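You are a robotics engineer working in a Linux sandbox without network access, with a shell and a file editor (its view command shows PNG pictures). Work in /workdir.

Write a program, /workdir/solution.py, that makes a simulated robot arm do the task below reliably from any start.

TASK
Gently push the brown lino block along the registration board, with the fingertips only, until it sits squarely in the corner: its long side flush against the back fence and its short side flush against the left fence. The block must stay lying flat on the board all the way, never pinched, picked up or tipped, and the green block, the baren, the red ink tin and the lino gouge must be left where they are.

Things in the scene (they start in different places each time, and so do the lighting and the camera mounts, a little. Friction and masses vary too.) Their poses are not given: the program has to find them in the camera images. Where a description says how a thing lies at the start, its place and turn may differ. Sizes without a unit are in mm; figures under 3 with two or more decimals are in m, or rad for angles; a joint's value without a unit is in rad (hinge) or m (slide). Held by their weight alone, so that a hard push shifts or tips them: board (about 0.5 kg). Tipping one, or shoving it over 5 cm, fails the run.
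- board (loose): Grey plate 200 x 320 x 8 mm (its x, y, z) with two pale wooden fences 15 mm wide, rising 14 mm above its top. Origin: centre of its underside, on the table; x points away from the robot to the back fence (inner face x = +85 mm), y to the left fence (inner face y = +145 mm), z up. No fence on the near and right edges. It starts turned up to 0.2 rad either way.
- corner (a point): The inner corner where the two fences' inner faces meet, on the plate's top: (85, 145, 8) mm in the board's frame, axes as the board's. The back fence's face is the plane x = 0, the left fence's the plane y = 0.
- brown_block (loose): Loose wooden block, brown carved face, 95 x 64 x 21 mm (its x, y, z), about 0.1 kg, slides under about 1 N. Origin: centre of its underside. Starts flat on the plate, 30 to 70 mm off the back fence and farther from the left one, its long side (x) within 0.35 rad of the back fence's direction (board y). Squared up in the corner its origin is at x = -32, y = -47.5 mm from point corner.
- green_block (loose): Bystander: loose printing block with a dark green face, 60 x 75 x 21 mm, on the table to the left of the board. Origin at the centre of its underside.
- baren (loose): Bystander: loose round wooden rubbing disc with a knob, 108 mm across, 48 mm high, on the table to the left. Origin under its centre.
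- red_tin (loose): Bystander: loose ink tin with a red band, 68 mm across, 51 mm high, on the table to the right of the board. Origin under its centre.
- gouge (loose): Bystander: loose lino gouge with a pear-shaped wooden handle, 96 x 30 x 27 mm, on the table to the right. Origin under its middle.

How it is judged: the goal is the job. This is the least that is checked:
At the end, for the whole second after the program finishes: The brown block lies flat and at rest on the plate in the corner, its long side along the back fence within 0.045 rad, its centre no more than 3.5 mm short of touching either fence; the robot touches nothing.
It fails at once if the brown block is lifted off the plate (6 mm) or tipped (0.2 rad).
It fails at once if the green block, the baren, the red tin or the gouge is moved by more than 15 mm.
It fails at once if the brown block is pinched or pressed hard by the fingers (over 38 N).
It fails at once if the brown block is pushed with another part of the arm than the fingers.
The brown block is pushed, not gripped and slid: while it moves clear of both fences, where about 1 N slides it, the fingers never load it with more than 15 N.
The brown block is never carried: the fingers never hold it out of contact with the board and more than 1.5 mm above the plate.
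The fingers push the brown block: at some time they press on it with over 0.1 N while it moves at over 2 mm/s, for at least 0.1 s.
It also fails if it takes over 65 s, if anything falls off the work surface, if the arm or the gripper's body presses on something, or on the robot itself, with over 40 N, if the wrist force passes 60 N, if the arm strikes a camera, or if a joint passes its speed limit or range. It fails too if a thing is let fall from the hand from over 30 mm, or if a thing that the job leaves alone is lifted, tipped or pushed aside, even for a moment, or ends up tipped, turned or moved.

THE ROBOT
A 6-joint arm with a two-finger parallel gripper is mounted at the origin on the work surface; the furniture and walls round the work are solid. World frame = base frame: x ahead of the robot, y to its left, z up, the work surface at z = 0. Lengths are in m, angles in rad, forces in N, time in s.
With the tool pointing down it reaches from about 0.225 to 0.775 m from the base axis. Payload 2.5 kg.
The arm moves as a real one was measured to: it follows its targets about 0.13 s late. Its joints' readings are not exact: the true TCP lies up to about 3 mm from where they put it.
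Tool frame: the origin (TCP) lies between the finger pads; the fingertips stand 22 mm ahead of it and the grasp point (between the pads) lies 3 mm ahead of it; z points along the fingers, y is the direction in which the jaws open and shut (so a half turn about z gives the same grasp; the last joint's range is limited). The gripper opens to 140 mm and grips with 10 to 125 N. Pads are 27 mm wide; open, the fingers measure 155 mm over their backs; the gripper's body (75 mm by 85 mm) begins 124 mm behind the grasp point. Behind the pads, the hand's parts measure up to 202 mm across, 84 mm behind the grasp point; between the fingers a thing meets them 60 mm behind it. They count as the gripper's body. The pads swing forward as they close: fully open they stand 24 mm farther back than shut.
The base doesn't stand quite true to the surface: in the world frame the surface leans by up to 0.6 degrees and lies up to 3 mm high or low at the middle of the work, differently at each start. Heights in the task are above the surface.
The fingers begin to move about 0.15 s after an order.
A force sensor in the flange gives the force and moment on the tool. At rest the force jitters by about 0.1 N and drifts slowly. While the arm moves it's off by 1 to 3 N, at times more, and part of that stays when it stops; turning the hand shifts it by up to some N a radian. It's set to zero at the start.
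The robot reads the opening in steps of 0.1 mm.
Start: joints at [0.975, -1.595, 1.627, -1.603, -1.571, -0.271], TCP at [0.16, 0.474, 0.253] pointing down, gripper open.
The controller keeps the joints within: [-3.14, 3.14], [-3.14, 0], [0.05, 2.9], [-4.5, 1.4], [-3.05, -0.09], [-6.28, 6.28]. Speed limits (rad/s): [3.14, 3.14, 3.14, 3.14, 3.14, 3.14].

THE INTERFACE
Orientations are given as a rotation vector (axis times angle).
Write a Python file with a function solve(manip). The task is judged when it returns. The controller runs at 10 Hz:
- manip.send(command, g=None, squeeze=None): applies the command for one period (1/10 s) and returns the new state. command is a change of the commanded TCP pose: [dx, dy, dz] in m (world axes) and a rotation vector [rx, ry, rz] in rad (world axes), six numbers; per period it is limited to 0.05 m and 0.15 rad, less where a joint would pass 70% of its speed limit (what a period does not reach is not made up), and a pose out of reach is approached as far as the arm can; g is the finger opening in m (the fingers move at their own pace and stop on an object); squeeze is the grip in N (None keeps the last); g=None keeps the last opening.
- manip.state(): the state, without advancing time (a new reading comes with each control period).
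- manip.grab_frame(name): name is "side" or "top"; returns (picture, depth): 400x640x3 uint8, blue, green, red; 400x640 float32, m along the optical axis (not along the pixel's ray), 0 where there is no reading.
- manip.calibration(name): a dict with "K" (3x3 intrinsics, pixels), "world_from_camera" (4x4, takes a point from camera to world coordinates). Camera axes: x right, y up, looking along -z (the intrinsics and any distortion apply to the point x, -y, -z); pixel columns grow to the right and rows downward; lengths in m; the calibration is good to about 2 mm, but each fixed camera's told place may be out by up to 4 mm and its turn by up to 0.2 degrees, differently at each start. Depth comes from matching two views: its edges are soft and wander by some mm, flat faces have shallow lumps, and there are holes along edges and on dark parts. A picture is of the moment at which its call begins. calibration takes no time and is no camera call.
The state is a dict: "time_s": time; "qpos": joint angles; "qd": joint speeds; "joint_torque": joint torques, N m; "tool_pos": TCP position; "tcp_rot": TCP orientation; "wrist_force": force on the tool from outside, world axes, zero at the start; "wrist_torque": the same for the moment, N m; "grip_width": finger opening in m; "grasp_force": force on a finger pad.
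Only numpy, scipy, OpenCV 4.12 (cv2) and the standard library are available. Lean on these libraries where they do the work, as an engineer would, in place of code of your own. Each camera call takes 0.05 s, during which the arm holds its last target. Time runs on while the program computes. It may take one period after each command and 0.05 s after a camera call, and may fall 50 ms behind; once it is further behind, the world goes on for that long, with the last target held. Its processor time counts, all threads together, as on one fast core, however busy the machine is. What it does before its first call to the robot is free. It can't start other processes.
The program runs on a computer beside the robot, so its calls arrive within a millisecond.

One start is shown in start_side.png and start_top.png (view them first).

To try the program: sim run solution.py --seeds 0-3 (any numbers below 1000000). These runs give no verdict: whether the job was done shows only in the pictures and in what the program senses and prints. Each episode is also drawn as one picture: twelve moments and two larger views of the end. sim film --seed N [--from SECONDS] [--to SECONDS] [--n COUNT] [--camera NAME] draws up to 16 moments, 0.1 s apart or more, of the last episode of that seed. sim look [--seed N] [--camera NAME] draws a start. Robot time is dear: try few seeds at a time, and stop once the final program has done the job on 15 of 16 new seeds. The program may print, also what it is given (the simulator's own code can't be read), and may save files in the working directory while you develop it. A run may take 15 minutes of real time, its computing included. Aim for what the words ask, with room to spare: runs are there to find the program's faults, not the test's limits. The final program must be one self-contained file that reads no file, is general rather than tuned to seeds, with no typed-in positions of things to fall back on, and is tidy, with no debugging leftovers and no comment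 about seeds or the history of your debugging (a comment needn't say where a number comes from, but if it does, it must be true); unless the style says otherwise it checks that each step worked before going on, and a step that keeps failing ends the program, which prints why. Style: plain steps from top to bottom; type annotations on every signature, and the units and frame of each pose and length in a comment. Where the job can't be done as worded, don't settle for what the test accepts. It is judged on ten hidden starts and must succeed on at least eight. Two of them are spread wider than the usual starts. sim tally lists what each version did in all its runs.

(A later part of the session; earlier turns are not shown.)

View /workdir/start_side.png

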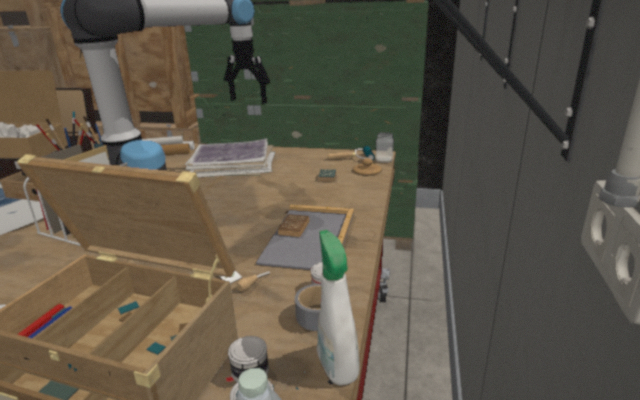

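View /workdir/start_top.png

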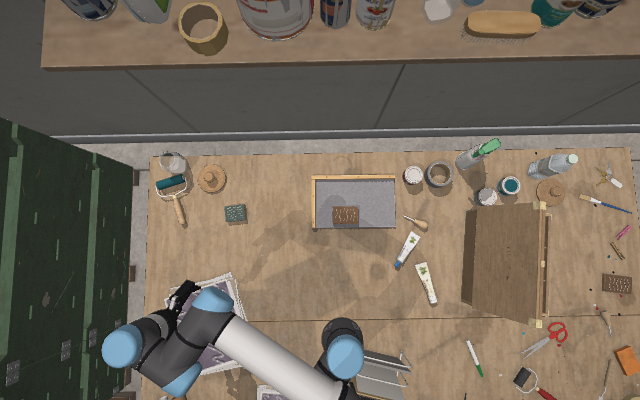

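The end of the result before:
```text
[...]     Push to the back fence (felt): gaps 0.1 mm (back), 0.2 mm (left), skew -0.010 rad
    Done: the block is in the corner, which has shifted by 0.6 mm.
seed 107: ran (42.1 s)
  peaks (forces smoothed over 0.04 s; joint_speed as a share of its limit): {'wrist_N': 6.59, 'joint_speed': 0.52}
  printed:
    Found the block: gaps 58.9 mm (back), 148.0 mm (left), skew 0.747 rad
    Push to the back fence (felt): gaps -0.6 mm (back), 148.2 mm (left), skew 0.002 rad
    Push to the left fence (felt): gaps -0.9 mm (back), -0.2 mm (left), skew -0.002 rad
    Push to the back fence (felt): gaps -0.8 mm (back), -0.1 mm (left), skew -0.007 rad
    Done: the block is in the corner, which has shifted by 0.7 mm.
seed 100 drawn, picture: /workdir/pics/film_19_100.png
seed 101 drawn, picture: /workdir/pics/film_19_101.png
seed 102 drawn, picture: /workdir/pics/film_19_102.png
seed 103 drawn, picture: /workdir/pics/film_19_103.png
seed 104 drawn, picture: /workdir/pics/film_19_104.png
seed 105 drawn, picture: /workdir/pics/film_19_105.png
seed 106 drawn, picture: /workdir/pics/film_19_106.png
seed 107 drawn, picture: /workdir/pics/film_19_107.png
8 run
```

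```bash
cd /workdir; sim run solution.py --seeds 108-115 | grep -v drawn; sim film --seed 107 --from 8 --to 16 --n 12 --camera side; sim tally
python3 - <<'E'
import cv2,glob,numpy as np
t=[]
for s in range(100,116):
    im=cv2.imread(glob.glob('pics/film_*_%d.png'%s)[0]); c=cv2.resize(im[820:980,120:450],None,fx=1.5,fy=1.5,interpolation=cv2.INTER_CUBIC)
    c=cv2.convertScaleAbs(c,alpha=1.4);cv2.putText(c,str(s),(3,18),0,.6,(0,255,255),2);t.append(c)
cv2.imwrite('v.png',np.vstack([np.hstack(t[i:i+4]) for i in range(0,16,4)]))
E
ls pics
```

View /workdir/v.png

```text
seed 108: ran (39.9 s)
  peaks (forces smoothed over 0.04 s; joint_speed as a share of its limit): {'wrist_N': 4.0, 'joint_speed': 0.38}
  printed:
    Found the block: gaps 50.2 mm (back), 153.7 mm (left), skew 0.470 rad
    Push to the back fence (felt): gaps 0.3 mm (back), 153.9 mm (left), skew -0.008 rad
    Push to the left fence (felt): gaps -0.4 mm (back), -0.4 mm (left), skew -0.008 rad
    Push to the back fence (felt): gaps -0.4 mm (back), -0.5 mm (left), skew -0.003 rad
    Done: the block is in the corner, which has shifted by 0.6 mm.
seed 109: ran (40.5 s)
  peaks (forces smoothed over 0.04 s; joint_speed as a share of its limit): {'wrist_N': 7.38, 'joint_speed': 0.38}
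  printed:
    Found the block: gaps 35.0 mm (back), 152.9 mm (left), skew -0.051 rad
    Push to the back fence (felt): gaps -0.2 mm (back), 152.6 mm (left), skew 0.001 rad
    Push to the left fence (felt): gaps 0.2 mm (back), -0.6 mm (left), skew -0.009 rad
    Push to the back fence (felt): gaps 0.1 mm (back), -0.6 mm (left), skew -0.012 rad
    Done: the block is in the corner, which has shifted by 0.8 mm.
seed 110: ran (40.3 s)
  peaks (forces smoothed over 0.04 s; joint_speed as a share of its limit): {'wrist_N': 4.66, 'joint_speed': 0.46}
  printed:
    Found the block: gaps 90.5 mm (back), 150.5 mm (left), skew -0.326 rad
    Push to the back fence (felt): gaps 0.3 mm (back), 149.6 mm (left), skew -0.012 rad
    Push to the left fence (felt): gaps -0.1 mm (back), -1.0 mm (left), skew -0.003 rad
    Push to the back fence (felt): gaps -0.0 mm (back), -1.1 mm (left), skew -0.001 rad
    Done: the block is in the corner, which has shifted by 0.5 mm.
seed 111: ran (38.1 s)
  peaks (forces smoothed over 0.04 s; joint_speed as a share of its limit): {'wrist_N': 10.63, 'joint_speed': 0.51}
  printed:
    Found the block: gaps 49.7 mm (back), 165.4 mm (left), skew 0.306 rad
    Push to the back fence (felt): gaps 0.6 mm (back), 166.2 mm (left), skew -0.013 rad
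    Push to the left fence (felt): gaps 0.4 mm (back), -0.5 mm (left), skew -0.003 rad
    Push to the back fence (felt): gaps 0.4 mm (back), -0.5 mm (left), skew -0.001 rad
    Done: the block is in the corner, which has shifted by 0.5 mm.
seed 112: ran (39.0 s)
  peaks (forces smoothed over 0.04 s; joint_speed as a share of its limit): {'wrist_N': 6.7, 'joint_speed': 0.38}
  printed:
    Found the block: gaps 99.8 mm (back), 110.7 mm (left), skew -0.137 rad
    Push to the back fence (felt): gaps 0.6 mm (back), 110.6 mm (left), skew -0.007 rad
    Push to the left fence (felt): gaps 0.4 mm (back), -0.9 mm (left), skew -0.001 rad
    Push to the back fence (felt): gaps 0.4 mm (back), -0.9 mm (left), skew -0.002 rad
    Done: the block is in the corner, which has shifted by 0.9 mm.
seed 113: ran (37.8 s)
  peaks (forces smoothed over 0.04 s; joint_speed as a share of its limit): {'wrist_N': 7.83, 'joint_speed': 0.5}
  printed:
    Found the block: gaps 81.8 mm (back), 176.7 mm (left), skew -0.044 rad
    Push to the back fence (felt): gaps 0.3 mm (back), 177.3 mm (left), skew -0.005 rad
    Push to the left fence (felt): gaps 0.2 mm (back), 0.3 mm (left), skew -0.013 rad
    Push to the back fence (felt): gaps 0.3 mm (back), 0.3 mm (left), skew -0.007 rad
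    Done: the block is in the corner, which has shifted by 0.6 mm.
seed 114: ran (37.4 s)
  peaks (forces smoothed over 0.04 s; joint_speed as a share of its limit): {'wrist_N': 6.53, 'joint_speed': 0.51}
  printed:
    Found the block: gaps 52.3 mm (back), 57.6 mm (left), skew 0.097 rad
    Push to the back fence (felt): gaps 0.6 mm (back), 58.3 mm (left), skew -0.009 rad
    Push to the left fence (felt): gaps 0.5 mm (back), -0.6 mm (left), skew -0.001 rad
    Push to the back fence (felt): gaps 0.5 mm (back), -0.6 mm (left), skew -0.003 rad
    Done: the block is in the corner, which has shifted by 0.6 mm.
seed 115: ran (40.9 s)
  peaks (forces smoothed over 0.04 s; joint_speed as a share of its limit): {'wrist_N': 8.89, 'joint_speed': 0.47}
  printed:
    Found the block: gaps 94.4 mm (back), 174.3 mm (left), skew -0.097 rad
    Push to the back fence (felt): gaps 0.7 mm (back), 175.0 mm (left), skew -0.007 rad
    Push to the left fence (felt): gaps 0.6 mm (back), -0.9 mm (left), skew 0.006 rad
    Push to the back fence (felt): gaps 0.6 mm (back), -0.8 mm (left), skew 0.003 rad
    Done: the block is in the corner, which has shifted by 0.9 mm.
8 run
picture: /workdir/pics/part_0_107.png
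version 1, cap.py: 6 runs, on seeds 0-5; peak wrist force 0 N, highest fall 0 mm, largest shift of a thing to be left alone 0 mm
version 2, exp1.py: 1 runs, on seeds 0; peak wrist force 16 N, highest fall 0 mm, largest shift of a thing to be left alone 0 mm
version 3, dev.py: 4 runs, on seeds 0-3; peak wrist force 9 N, highest fall 0 mm, largest shift of a thing to be left alone 0 mm
version 4, solution.py as it stands: 16 runs, on seeds 100-115; peak wrist force 11 N, highest fall 0 mm, largest shift of a thing to be left alone 0 mm
film_11_0.png
film_11_1.png
film_11_2.png
film_11_3.png
film_19_100.png
film_19_101.png
film_19_102.png
film_19_103.png
film_19_104.png
film_19_105.png
film_19_106.png
film_19_107.png
film_27_108.png
film_27_109.png
film_27_110.png
film_27_111.png
film_27_112.png
film_27_113.png
film_27_114.png
film_27_115.png
film_7_0.png
part_0_107.png
```

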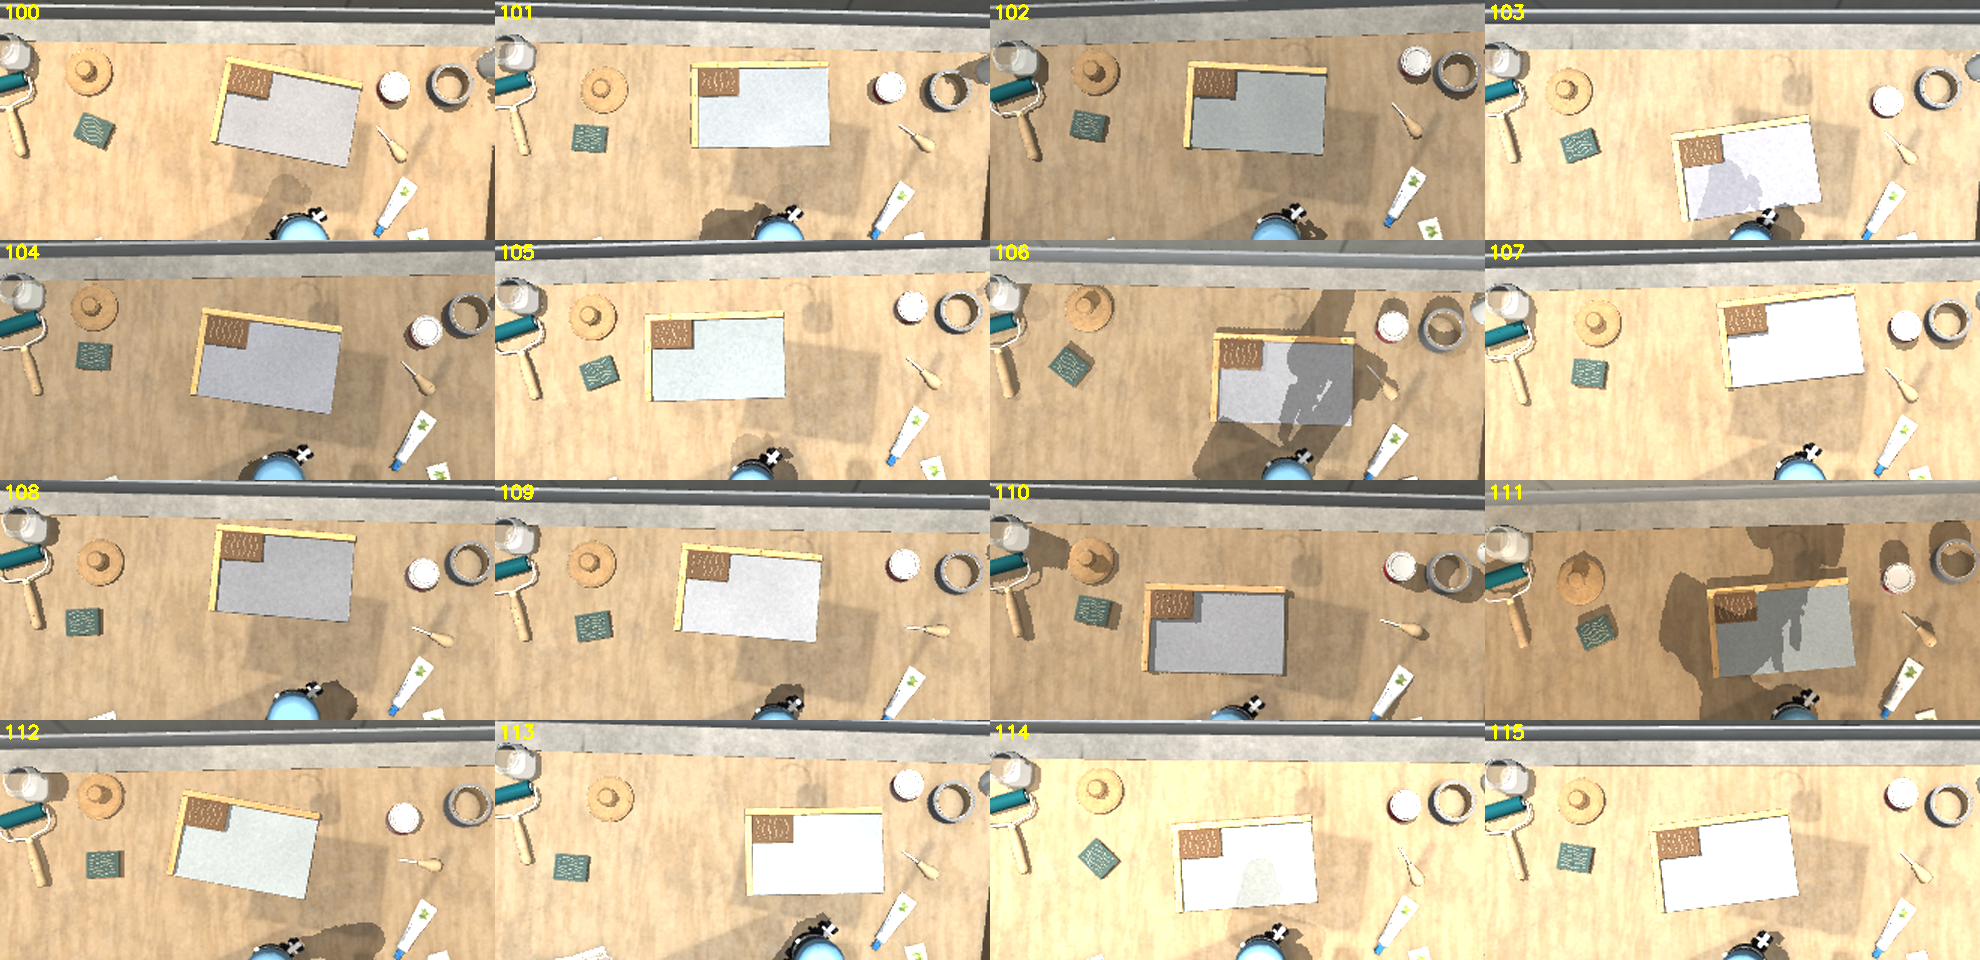

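View /workdir/pics/part_0_107.png

```bash
cd /workdir; cat solution.py; rm -rf data cap.py exp1.py dev.py wrap.txt vision.py tv.py v2.py view.py pl.py an.py log.txt v.png __pycache__; ls
```

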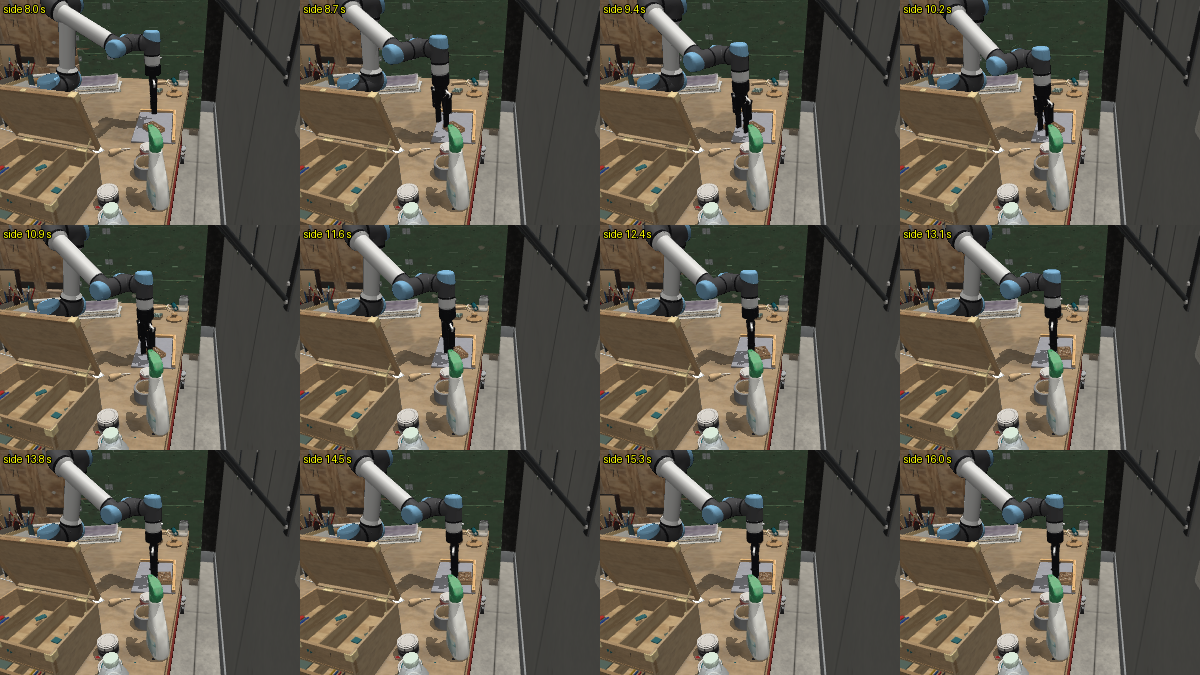

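```text
"""Push the brown lino block into the corner of the registration board.

The top camera finds the board and the block. Two fingertips, side by side, push the block's long
side until the pads feel the back fence, then its short side until they feel the left fence, then
the long side once more to seat it. After each push the hand withdraws and the camera checks it.

Units are m, rad, N and s. The board's frame has x towards the back fence, y towards the left fence.
"""
from dataclasses import dataclass
from typing import Any

import cv2
import numpy as np
from scipy.ndimage import map_coordinates
from scipy.optimize import least_squares
from scipy.spatial.transform import Rotation

# The things
PLATE_TOP = 0.008                        # m above the table
FENCE_HEIGHT = 0.014                     # m above the plate
BLOCK_HEIGHT = 0.021                     # m
PLATE_LOW = np.array([-0.100, -0.160])   # m, board frame: near right corner of the plate
CORNER = np.array([0.085, 0.145])        # m, board frame: inner corner of the fences
BLOCK_HALF = np.array([0.032, 0.0475])   # m, half sizes along the board's x and y when squared up
BACK, LEFT = 0, 1                        # the fences, as the board axis that points at each
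FENCE_NAMES = ("back", "left")
WARMTH_STEP = 0.09                       # wood looks at least this much warmer than the plate

# The hand
PERIOD = 0.1                             # s
TIP_AHEAD = 0.022                        # m from the TCP to the fingertips
PAD_HALF = 0.0135                        # m from the TCP to the pads' pushing edges, along tool x
OPENINGS = (0.055, 0.028)                # m, for pushing on the long side and on the short side

# The motions
HOVER_Z = 0.080                          # m, world z of the TCP when it passes over the board
LOOK_Z = 0.120                           # m, world z of the TCP while the camera looks
LOOK_RADIUS = 0.280                      # m from the base axis to the TCP while the camera looks
TIP_CLEARANCE = 0.006                    # m from the plate to the fingertips while they push
STAND_OFF = 0.007                        # m, least room between the descending pads and the block
BACK_OFF = 0.005                         # m that the pads withdraw from the block before they rise
PUSH_SPEED = 0.030                       # m/s
CREEP_SPEED = 0.004                      # m/s, wherever a fence or the plate may be met
PUSH_TURN_RATE = 0.3                     # rad/s
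FIRST_DOUBT = 0.012                      # m, allowance for camera and arm to disagree on a place
LATER_DOUBT = 0.004                      # m, the same once a push has measured the difference
PUSH_TIME = 9.0                          # s, allowance for a push and its check, less the stroke
TIME_LIMIT = 64.0                        # s

# The checks
TOUCH_LOAD = 0.02                        # N on a pad: it touches something
BLOCK_LOAD = 0.5                         # N on a pad: the most that the sliding block is expected to take
FENCE_LOAD = 0.2                         # N on a pad, above the sliding load: the block is at a fence
BUMP_FORCE = 8.0                         # N, change of wrist force: the hand has run into something
BOARD_NUDGE = 0.001                      # m, a shift of the board that shows the block met its fence
GAP_LIMIT = 0.002                        # m, largest gap in the picture that counts as flush
SKEW_LIMIT = 0.03                        # rad, largest skew in the picture that counts as square
TRIES = 3


class Failure(Exception):
    """A step did not work; the message says why."""


@dataclass
class Pose:
    """A pose on the table: place (m) and turn about z (rad), world frame."""
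    xy: np.ndarray
    yaw: float

    def axes(self) -> np.ndarray:
        """The pose's x and y axes as rows, world frame."""
        c, s = np.cos(self.yaw), np.sin(self.yaw)
        return np.array([[c, s], [-s, c]])

    def to_world(self, points: np.ndarray) -> np.ndarray:
        """Points (m) from this pose's frame to the world frame."""
        return points @ self.axes() + self.xy

    def to_local(self, points: np.ndarray) -> np.ndarray:
        """Points (m) from the world frame to this pose's frame."""
        return (points - self.xy) @ self.axes().T


class TopView:
    """An average of a few pictures from the top camera."""

    def __init__(self, manip: Any, count: int = 3) -> None:
        calibration = manip.calibration("top")
        self.K = np.asarray(calibration["K"])
        pose = np.asarray(calibration["world_from_camera"])
        self.origin = pose[:3, 3]                          # m, world frame
        self.turn = pose[:3, :3] * [1.0, -1.0, -1.0]       # world from OpenCV camera axes
        frames = [manip.grab_frame("top") for _ in range(count)]
        picture = sum(f[0].astype(np.float32) for f in frames) / count
        blue, red = picture[..., 0], picture[..., 2]
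        # Warmth is high on wood and low on the grey plate, in light and shadow alike.
        self.warmth = (red - blue) / (red + blue + 1.0)
        self.depth = np.max([f[1] for f in frames], axis=0)   # m, 0 only where no frame has a reading

    def rays(self, pixels: np.ndarray) -> np.ndarray:
        """World directions, per m of depth, through pixels (column, row)."""
        return np.c_[pixels, np.ones(len(pixels))] @ (self.turn @ np.linalg.inv(self.K)).T

    def on_level(self, pixels: np.ndarray, z: float) -> np.ndarray:
        """World xy (m) at which the pixels' rays cross world height z (m)."""
        rays = self.rays(pixels)
        return self.origin[:2] + rays[:, :2] * ((z - self.origin[2]) / rays[:, 2:])

    def warmth_at(self, xy: np.ndarray, z: float) -> np.ndarray:
        """Warmth seen at world places xy (m, any leading shape) of world height z (m)."""
        points = np.concatenate([xy, np.full(xy.shape[:-1] + (1,), z)], axis=-1)
        image = (points - self.origin) @ self.turn @ self.K.T
        return map_coordinates(self.warmth, [image[..., 1] / image[..., 2], image[..., 0] / image[..., 2]], order=1)


def fit_rectangle(xy: np.ndarray) -> tuple[Pose, np.ndarray]:
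    """Smallest rectangle round world points (m): its pose, x along the short side, and its sizes (m)."""
    centre, size, degrees = cv2.minAreaRect(xy.astype(np.float32))
    yaw = np.radians(degrees) + (np.pi / 2 if size[0] > size[1] else 0.0)
    return Pose(np.array(centre), (yaw + np.pi / 2) % np.pi - np.pi / 2), np.sort(size)


def edge_points(view: TopView, pose: Pose, low: np.ndarray, high: np.ndarray, axis: int, side: int,
                grey_side: int, rise: float, grey: float) -> np.ndarray:
    """World xy (m) of points on one edge between grey plate and wood.

    The edge is the low (side -1) or high (side +1) face, along `axis`, of the rectangle low..high
    (m, frame of `pose`). The plate lies on `grey_side` of it; the wood stands `rise` (m) above the plate.
    """
    along = np.arange(low[1 - axis] + 0.006, high[1 - axis] - 0.006, 0.002)    # m, short of the corners
    across = np.linspace(0.009, -0.009, 37) * grey_side                        # m, from the plate into the wood
    face = high[axis] if side > 0 else low[axis]
    local = np.empty((len(along), len(across), 2))
    local[..., axis], local[..., 1 - axis] = face + across, along[:, None]
    # The camera sees a face's foot if the face is turned towards it, else the face's top.
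    foot_seen = (pose.to_local(view.origin[:2])[axis] - face) * grey_side > 0
    warmth = view.warmth_at(pose.to_world(local), PLATE_TOP + (0.0 if foot_seen else rise)) - grey
    clean = (np.abs(warmth[:, :3]).max(axis=1) < WARMTH_STEP / 2) & (warmth[:, -8:].max(axis=1) > WARMTH_STEP)
    if clean.sum() < 6:
        return np.empty((0, 2))
    warmth, local = warmth[clean], local[clean]
    half = max(np.median(warmth[:, -8:].max(axis=1)), WARMTH_STEP) / 2
    rows, after = np.arange(len(warmth)), np.maximum(np.argmax(warmth > half, axis=1), 1)
    before = after - 1
    share = (half - warmth[rows, before]) / (warmth[rows, after] - warmth[rows, before] + 1e-9)
    share = np.clip(share, 0.0, 1.0)[:, None]
    return pose.to_world(local[rows, before] * (1 - share) + local[rows, after] * share)


def fit_edges(view: TopView, pose: Pose, low: np.ndarray, high: np.ndarray, grey_inside: bool,
              rises: tuple[float, float], grey: float, name: str) -> Pose:
    """Refine the pose of the rectangle low..high (m, its own frame) on the edges in the picture.

    `rises` are the heights (m above the plate) of the wood at its low faces and at its high faces.
    """
    for _ in range(3):
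        edges = []
        for axis in (0, 1):
            for side, face, rise in ((-1, low[axis], rises[0]), (1, high[axis], rises[1])):
                points = edge_points(view, pose, low, high, axis, side, -side if grey_inside else side, rise, grey)
                if len(points):
                    edges.append((axis, face, points))
        if {edge[0] for edge in edges} != {0, 1}:
            raise Failure(f"too little of the {name}'s outline is in view")

        def misses(p: np.ndarray) -> np.ndarray:
            """Distances (m) of the edge points from the rectangle at world x, y (m) and yaw (rad)."""
            trial = Pose(p[:2], p[2])
            return np.concatenate([trial.to_local(points)[:, axis] - face for axis, face, points in edges])

        fit = least_squares(misses, [*pose.xy, pose.yaw], loss="soft_l1", f_scale=0.0015, x_scale=[1, 1, 10],
                            gtol=None, xtol=1e-5)
        pose = Pose(fit.x[:2], fit.x[2])
    if np.median(np.abs(fit.fun)) > 0.002:                       # m
        raise Failure(f"the outline in the picture does not fit the {name}")
    return pose


def find_plate(view: TopView) -> tuple[Pose, float]:
    """The board's rough pose (world frame), from the grey patch of the plate's size, and its warmth."""
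    rows, columns = np.indices(view.depth.shape)
    down = (view.turn @ np.linalg.inv(view.K))[2]
    height = view.origin[2] + view.depth * (down[0] * columns + down[1] * rows + down[2])   # m, world z
    level = (view.depth > 0) & (np.abs(height) < 0.035)          # within 0.035 m of the table
    grey = (level & (view.warmth < np.median(view.warmth[level]) - WARMTH_STEP)).astype(np.uint8)
    grey = cv2.morphologyEx(grey, cv2.MORPH_OPEN, np.ones((3, 3), np.uint8))
    best = None
    for outline in cv2.findContours(grey, cv2.RETR_EXTERNAL, cv2.CHAIN_APPROX_SIMPLE)[0]:
        if cv2.contourArea(outline) > 1000:                      # pixels
            pose, size = fit_rectangle(view.on_level(outline[:, 0], PLATE_TOP))
            miss = np.abs(size - (CORNER - PLATE_LOW)).max()     # m
            if miss < 0.02 and (best is None or miss < best[0]):
                best = miss, pose, outline
    if best is None:
        raise Failure("no grey plate of the board's size is in view")
    _, pose, outline = best
    inside = cv2.drawContours(np.zeros_like(grey), [outline], 0, 1, cv2.FILLED) & grey
    warmth = float(np.median(view.warmth[inside > 0]))
    return Pose(pose.to_world(-(CORNER + PLATE_LOW) / 2), pose.yaw), warmth


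def find_block(view: TopView, board: Pose, grey: float) -> Pose:
    """The pose (world frame, x along its short side) of the wooden thing on the plate."""
    margin = 0.005                                               # m, keeps the fences and the table out
    xs, ys = (np.arange(low + margin, high - margin, 0.002) for low, high in zip(PLATE_LOW, CORNER))
    grid = board.to_world(np.stack(np.meshgrid(xs, ys, indexing="ij"), axis=-1))    # m, world frame
    wood = (view.warmth_at(grid, PLATE_TOP + BLOCK_HEIGHT / 2) > grey + WARMTH_STEP).astype(np.uint8)
    wood = cv2.morphologyEx(wood, cv2.MORPH_OPEN, np.ones((5, 5), np.uint8), borderValue=0)
    outlines = cv2.findContours(wood, cv2.RETR_EXTERNAL, cv2.CHAIN_APPROX_SIMPLE)[0]
    if not outlines:
        raise Failure("no block is in view on the plate")
    cells = max(outlines, key=cv2.contourArea)[:, 0]
    pose, size = fit_rectangle(grid[cells[:, 1], cells[:, 0]])
    if np.abs(size - 2 * BLOCK_HALF).max() > 0.018:              # m
        raise Failure("the thing on the plate is not of the block's size")
    return fit_edges(view, pose, -BLOCK_HALF, BLOCK_HALF, False, (BLOCK_HEIGHT, BLOCK_HEIGHT), grey, "block")


@dataclass
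class Scene:
    """What the top camera saw."""
    board: Pose      # world frame
    block: Pose      # world frame, x along its short side
    grey: float      # warmth of the plate

    def gaps(self) -> np.ndarray:
        """How far (m) the block's centre has yet to go towards the back and the left fence."""
        return CORNER - BLOCK_HALF - self.board.to_local(self.block.xy)

    def skew(self) -> float:
        """The block's turn (rad) from square with the board."""
        return (self.block.yaw - self.board.yaw + np.pi / 2) % np.pi - np.pi / 2

    def flush(self, fence: int) -> bool:
        """Whether the block lies squarely against that fence."""
        return self.gaps()[fence] < GAP_LIMIT and abs(self.skew()) < SKEW_LIMIT

    def __str__(self) -> str:
        back, left = self.gaps() * 1000
        return f"gaps {back:.1f} mm (back), {left:.1f} mm (left), skew {self.skew():.3f} rad"


def look(manip: Any, last: Scene | None = None) -> Scene:
    """Find the board, starting from where it last was, and the block on it."""
    for _ in range(TRIES):
        view = TopView(manip)
        try:
            board, grey = find_plate(view) if last is None else (last.board, last.grey)
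            board = fit_edges(view, board, PLATE_LOW, CORNER, True, (0.0, FENCE_HEIGHT), grey, "board")
            return Scene(board, find_block(view, board, grey), grey)
        except Failure as failure:
            reason = failure
    raise reason


class Hand:
    """The gripper, pointing down. Places are the TCP's (m, world frame); yaw is that of tool x (rad)."""

    def __init__(self, manip: Any) -> None:
        self.manip = manip
        self.state = manip.state()
        turn = Rotation.from_rotvec(self.state["tcp_rot"]).as_matrix()
        self.target = np.array(self.state["tool_pos"])
        self.yaw = float(np.arctan2(turn[1, 0], turn[0, 0]))
        self.opening = float(self.state["grip_width"])

    def step(self, target: np.ndarray, yaw: float) -> None:
        """Command a nearby pose for one period."""
        self.state = self.manip.send([*(target - self.target), 0.0, 0.0, yaw - self.yaw], g=self.opening)
        self.target, self.yaw = target, yaw

    def move(self, xy: np.ndarray, z: float, yaw: float, speed: float = 0.35, guarded: bool = False) -> None:
        """Go smoothly along a straight line, at up to `speed` (m/s); if guarded, back out of any touch."""
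        start, start_yaw, goal = self.target, self.yaw, np.array([*xy, z])
        duration = 1.5 * max(np.linalg.norm(goal - start) / speed, abs(yaw - start_yaw) / 1.3)
        for t in np.linspace(0.0, 1.0, int(duration / PERIOD) + 3)[1:]:
            share = t * t * (3 - 2 * t)
            self.step(start + share * (goal - start), start_yaw + share * (yaw - start_yaw))
            if guarded and self.state["grasp_force"] > BLOCK_LOAD:
                self.recoil()
                raise Failure("the fingers met something on their way down")

    def settle(self) -> None:
        """Wait until the arm is within 0.0015 m, and the fingers within 0.002 m, of their targets."""
        for _ in range(20):
            if (np.linalg.norm(self.state["tool_pos"] - self.target) < 0.0015
                    and abs(self.state["grip_width"] - self.opening) < 0.002):
                return
            self.step(self.target, self.yaw)
        raise Failure("the hand did not reach its target")

    def recoil(self, extra: float = 0.002) -> None:
        """Reverse at once, to `extra` (m) short of where the lagging arm has got to."""
        here = np.array(self.state["tool_pos"])
        lag = self.target - here
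        self.step(here - extra * lag / max(np.linalg.norm(lag), 1e-6), self.yaw)

    def lower_at(self, xy: np.ndarray, z: float, yaw: float, opening: float) -> None:
        """Pass over to a place, set the fingers' opening (m) and come straight down."""
        self.opening = opening
        self.move(xy, HOVER_Z, yaw)
        self.settle()
        self.move(xy, z, yaw, speed=0.1, guarded=True)
        self.settle()

    def rise(self) -> None:
        """Go straight up, clear of the things on the board."""
        self.move(self.target[:2], max(self.target[2], HOVER_Z), self.yaw, speed=0.2)


def feel_plate(hand: Hand, scene: Scene) -> float:
    """Touch the plate at the end away from the block; return the TCP's world z (m) at the touch."""
    on_left = scene.board.to_local(scene.block.xy)[1] > (PLATE_LOW[1] + CORNER[1]) / 2
    spot = np.array([0.0, PLATE_LOW[1] + 0.040 if on_left else CORNER[1] - 0.045])    # m, board frame
    highest, lowest = PLATE_TOP + TIP_AHEAD + np.array([0.009, -0.012])               # m, world z of the TCP
    hand.lower_at(scene.board.to_world(spot), highest, scene.board.yaw, OPENINGS[LEFT])
    while hand.target[2] > lowest:
        hand.step(hand.target - [0.0, 0.0, CREEP_SPEED * PERIOD], hand.yaw)
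        if hand.state["grasp_force"] > FENCE_LOAD:
            z = float(hand.state["tool_pos"][2])
            hand.recoil()
            hand.rise()
            return z
    raise Failure("the fingertips did not feel the plate where the camera saw it")


class Pusher:
    """Pushes the block to a fence, and keeps what each push teaches."""

    def __init__(self, hand: Hand, z: float) -> None:
        self.hand = hand
        self.z = z                                   # m, world z of the TCP while pushing
        self.offset = np.zeros(2)                    # m, board axes: a place by the arm less by the camera
        self.doubt = np.full(2, FIRST_DOUBT)         # m, board axes: how far out the offset may be
        self.loads = [BLOCK_LOAD], [BLOCK_LOAD]      # N on a pad while the block slid towards each fence

    def stroke(self, scene: Scene, fence: int) -> list[tuple[np.ndarray, float, bool]]:
        """The hand's place (m, world frame), yaw (rad) and whether it creeps, for each period of a push.

        The hand starts square to the block's side and turns it square to the board on the way.
        """
        board, skew, doubt = scene.board, scene.skew(), self.doubt[fence]
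        centre = scene.block.xy + self.offset @ board.axes()    # m, world frame as the arm has it

        def waypoint(travel: float, turn: float, behind: float, creeps: bool) -> tuple[np.ndarray, float, bool]:
            """The hand `behind` (m) the block once that has gone `travel` (m) and has a skew of `turn` (rad)."""
            block = Pose(centre + travel * board.axes()[fence], board.yaw + turn)
            xy = block.xy - (BLOCK_HALF[fence] + PAD_HALF + behind) * block.axes()[fence]
            return xy, block.yaw + fence * np.pi / 2, creeps

        def steps(span: float, rate: float) -> int:
            """The number of periods that a span takes at a rate per second."""
            return max(int(np.ceil(abs(span) / (rate * PERIOD))), 1)

        gap = scene.gaps()[fence]                    # m
        brisk = gap - doubt                          # m, travel that is sure not to reach the fence
        stand_off, end_off = doubt + STAND_OFF, max(-brisk, 0.0)    # m behind the block
        path = [waypoint(0.0, skew, behind, False)
                for behind in np.linspace(stand_off, end_off, steps(stand_off - end_off, PUSH_SPEED) + 1)]
        for t in np.linspace(0.0, 1.0, max(steps(max(brisk, 0.0), PUSH_SPEED), steps(skew, PUSH_TURN_RATE)) + 1)[1:]:
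            path.append(waypoint(t * max(brisk, 0.0), (1 - t) * skew, end_off, False))
        creep = np.arange(brisk, gap + doubt + GAP_LIMIT, CREEP_SPEED * PERIOD)    # m of travel
        return path + [waypoint(travel, 0.0, 0.0, True) for travel in creep]

    def push(self, before: Scene, fence: int) -> tuple[Scene, bool]:
        """Push until the pads feel the fence, withdraw and look; also tell whether the fence was met."""
        hand, loads = self.hand, self.loads[fence]
        ahead = before.board.axes()[fence]           # direction of the push, world frame
        path = self.stroke(before, fence)
        if hand.state["time_s"] + PUSH_TIME + len(path) * PERIOD > TIME_LIMIT:
            raise Failure(f"no time is left for another push; {before}")
        hand.lower_at(path[0][0], self.z, path[0][1], OPENINGS[fence])

        # The board slides under a force that is lost in the wrist's noise, so the pads do the feeling.
        at_rest = np.array(hand.state["wrist_force"])
        touched, felt, high = False, False, 0
        for xy, yaw, creeps in path[1:]:
            hand.step(np.array([*xy, self.z]), yaw)
            if np.linalg.norm(hand.state["wrist_force"] - at_rest) > BUMP_FORCE:
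                hand.recoil()
                raise Failure("the hand ran into something while pushing")
            load = hand.state["grasp_force"]
            touched = touched or load > TOUCH_LOAD
            high = high + 1 if load > np.median(loads[-15:]) + FENCE_LOAD else 0
            felt = high >= (1 if creeps else 3)      # at speed, a brief rise may be just the first touch
            if felt:
                break
            if load > TOUCH_LOAD:
                loads.append(load)
        stop = np.array(hand.state["tool_pos"][:2])  # m, world frame
        hand.recoil()

        hand.move(stop - BACK_OFF * ahead, self.z, hand.yaw, speed=0.05)
        hand.rise()
        lookout = before.board.xy * LOOK_RADIUS / np.linalg.norm(before.board.xy)    # m, world frame
        hand.move(lookout, LOOK_Z, before.board.yaw + np.pi / 4)
        hand.settle()
        after = look(hand.manip, before)
        print(f"Push to the {FENCE_NAMES[fence]} fence ({'felt' if felt else 'not felt'}): {after}")

        # The block's side now lies where the pads stopped, which ties the camera to the arm.
        if touched and abs(after.skew()) < SKEW_LIMIT:
            self.offset[fence] = (stop - after.block.xy) @ ahead + BLOCK_HALF[fence] + PAD_HALF
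            self.doubt[fence] = LATER_DOUBT
        return after, felt or bool((after.board.xy - before.board.xy) @ ahead > BOARD_NUDGE)

    def seat(self, scene: Scene, fence: int) -> Scene:
        """Push until the block has met the fence and the camera sees it flush against it."""
        for _ in range(TRIES):
            scene, met = self.push(scene, fence)
            if met and scene.flush(fence):
                return scene
        raise Failure(f"the block would not go flush against the {FENCE_NAMES[fence]} fence; {scene}")


def solve(manip: Any) -> None:
    """Do the job, or print why it could not be done."""
    hand = Hand(manip)
    try:
        # 1. Find the board and the block.
        first = look(manip)
        print(f"Found the block: {first}")

        # 2. Measure the plate's height by touch, so that the fingertips pass just above it.
        pusher = Pusher(hand, feel_plate(hand, first) + TIP_CLEARANCE)

        # 3. Square the block up against the back fence.
        scene = pusher.seat(first, BACK)

        # 4. Slide it along that fence to the left fence.
        scene = pusher.seat(scene, LEFT)

        # 5. Close whatever gap the slide opened at the back fence.
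        scene = pusher.seat(scene, BACK)

        # 6. Check that it is flush against both.
        if not scene.flush(LEFT):
            scene = pusher.seat(scene, LEFT)
        if not scene.flush(BACK):
            raise Failure(f"the block does not stay against both fences; {scene}")
        shift = np.linalg.norm(scene.board.to_world(CORNER) - first.board.to_world(CORNER))    # m
        print(f"Done: the block is in the corner, which has shifted by {shift * 1000:.1f} mm.")
    except Failure as failure:
        print(f"Stopped: {failure}")
        hand.rise()
pics
solution.py
start_side.png
start_top.png
```

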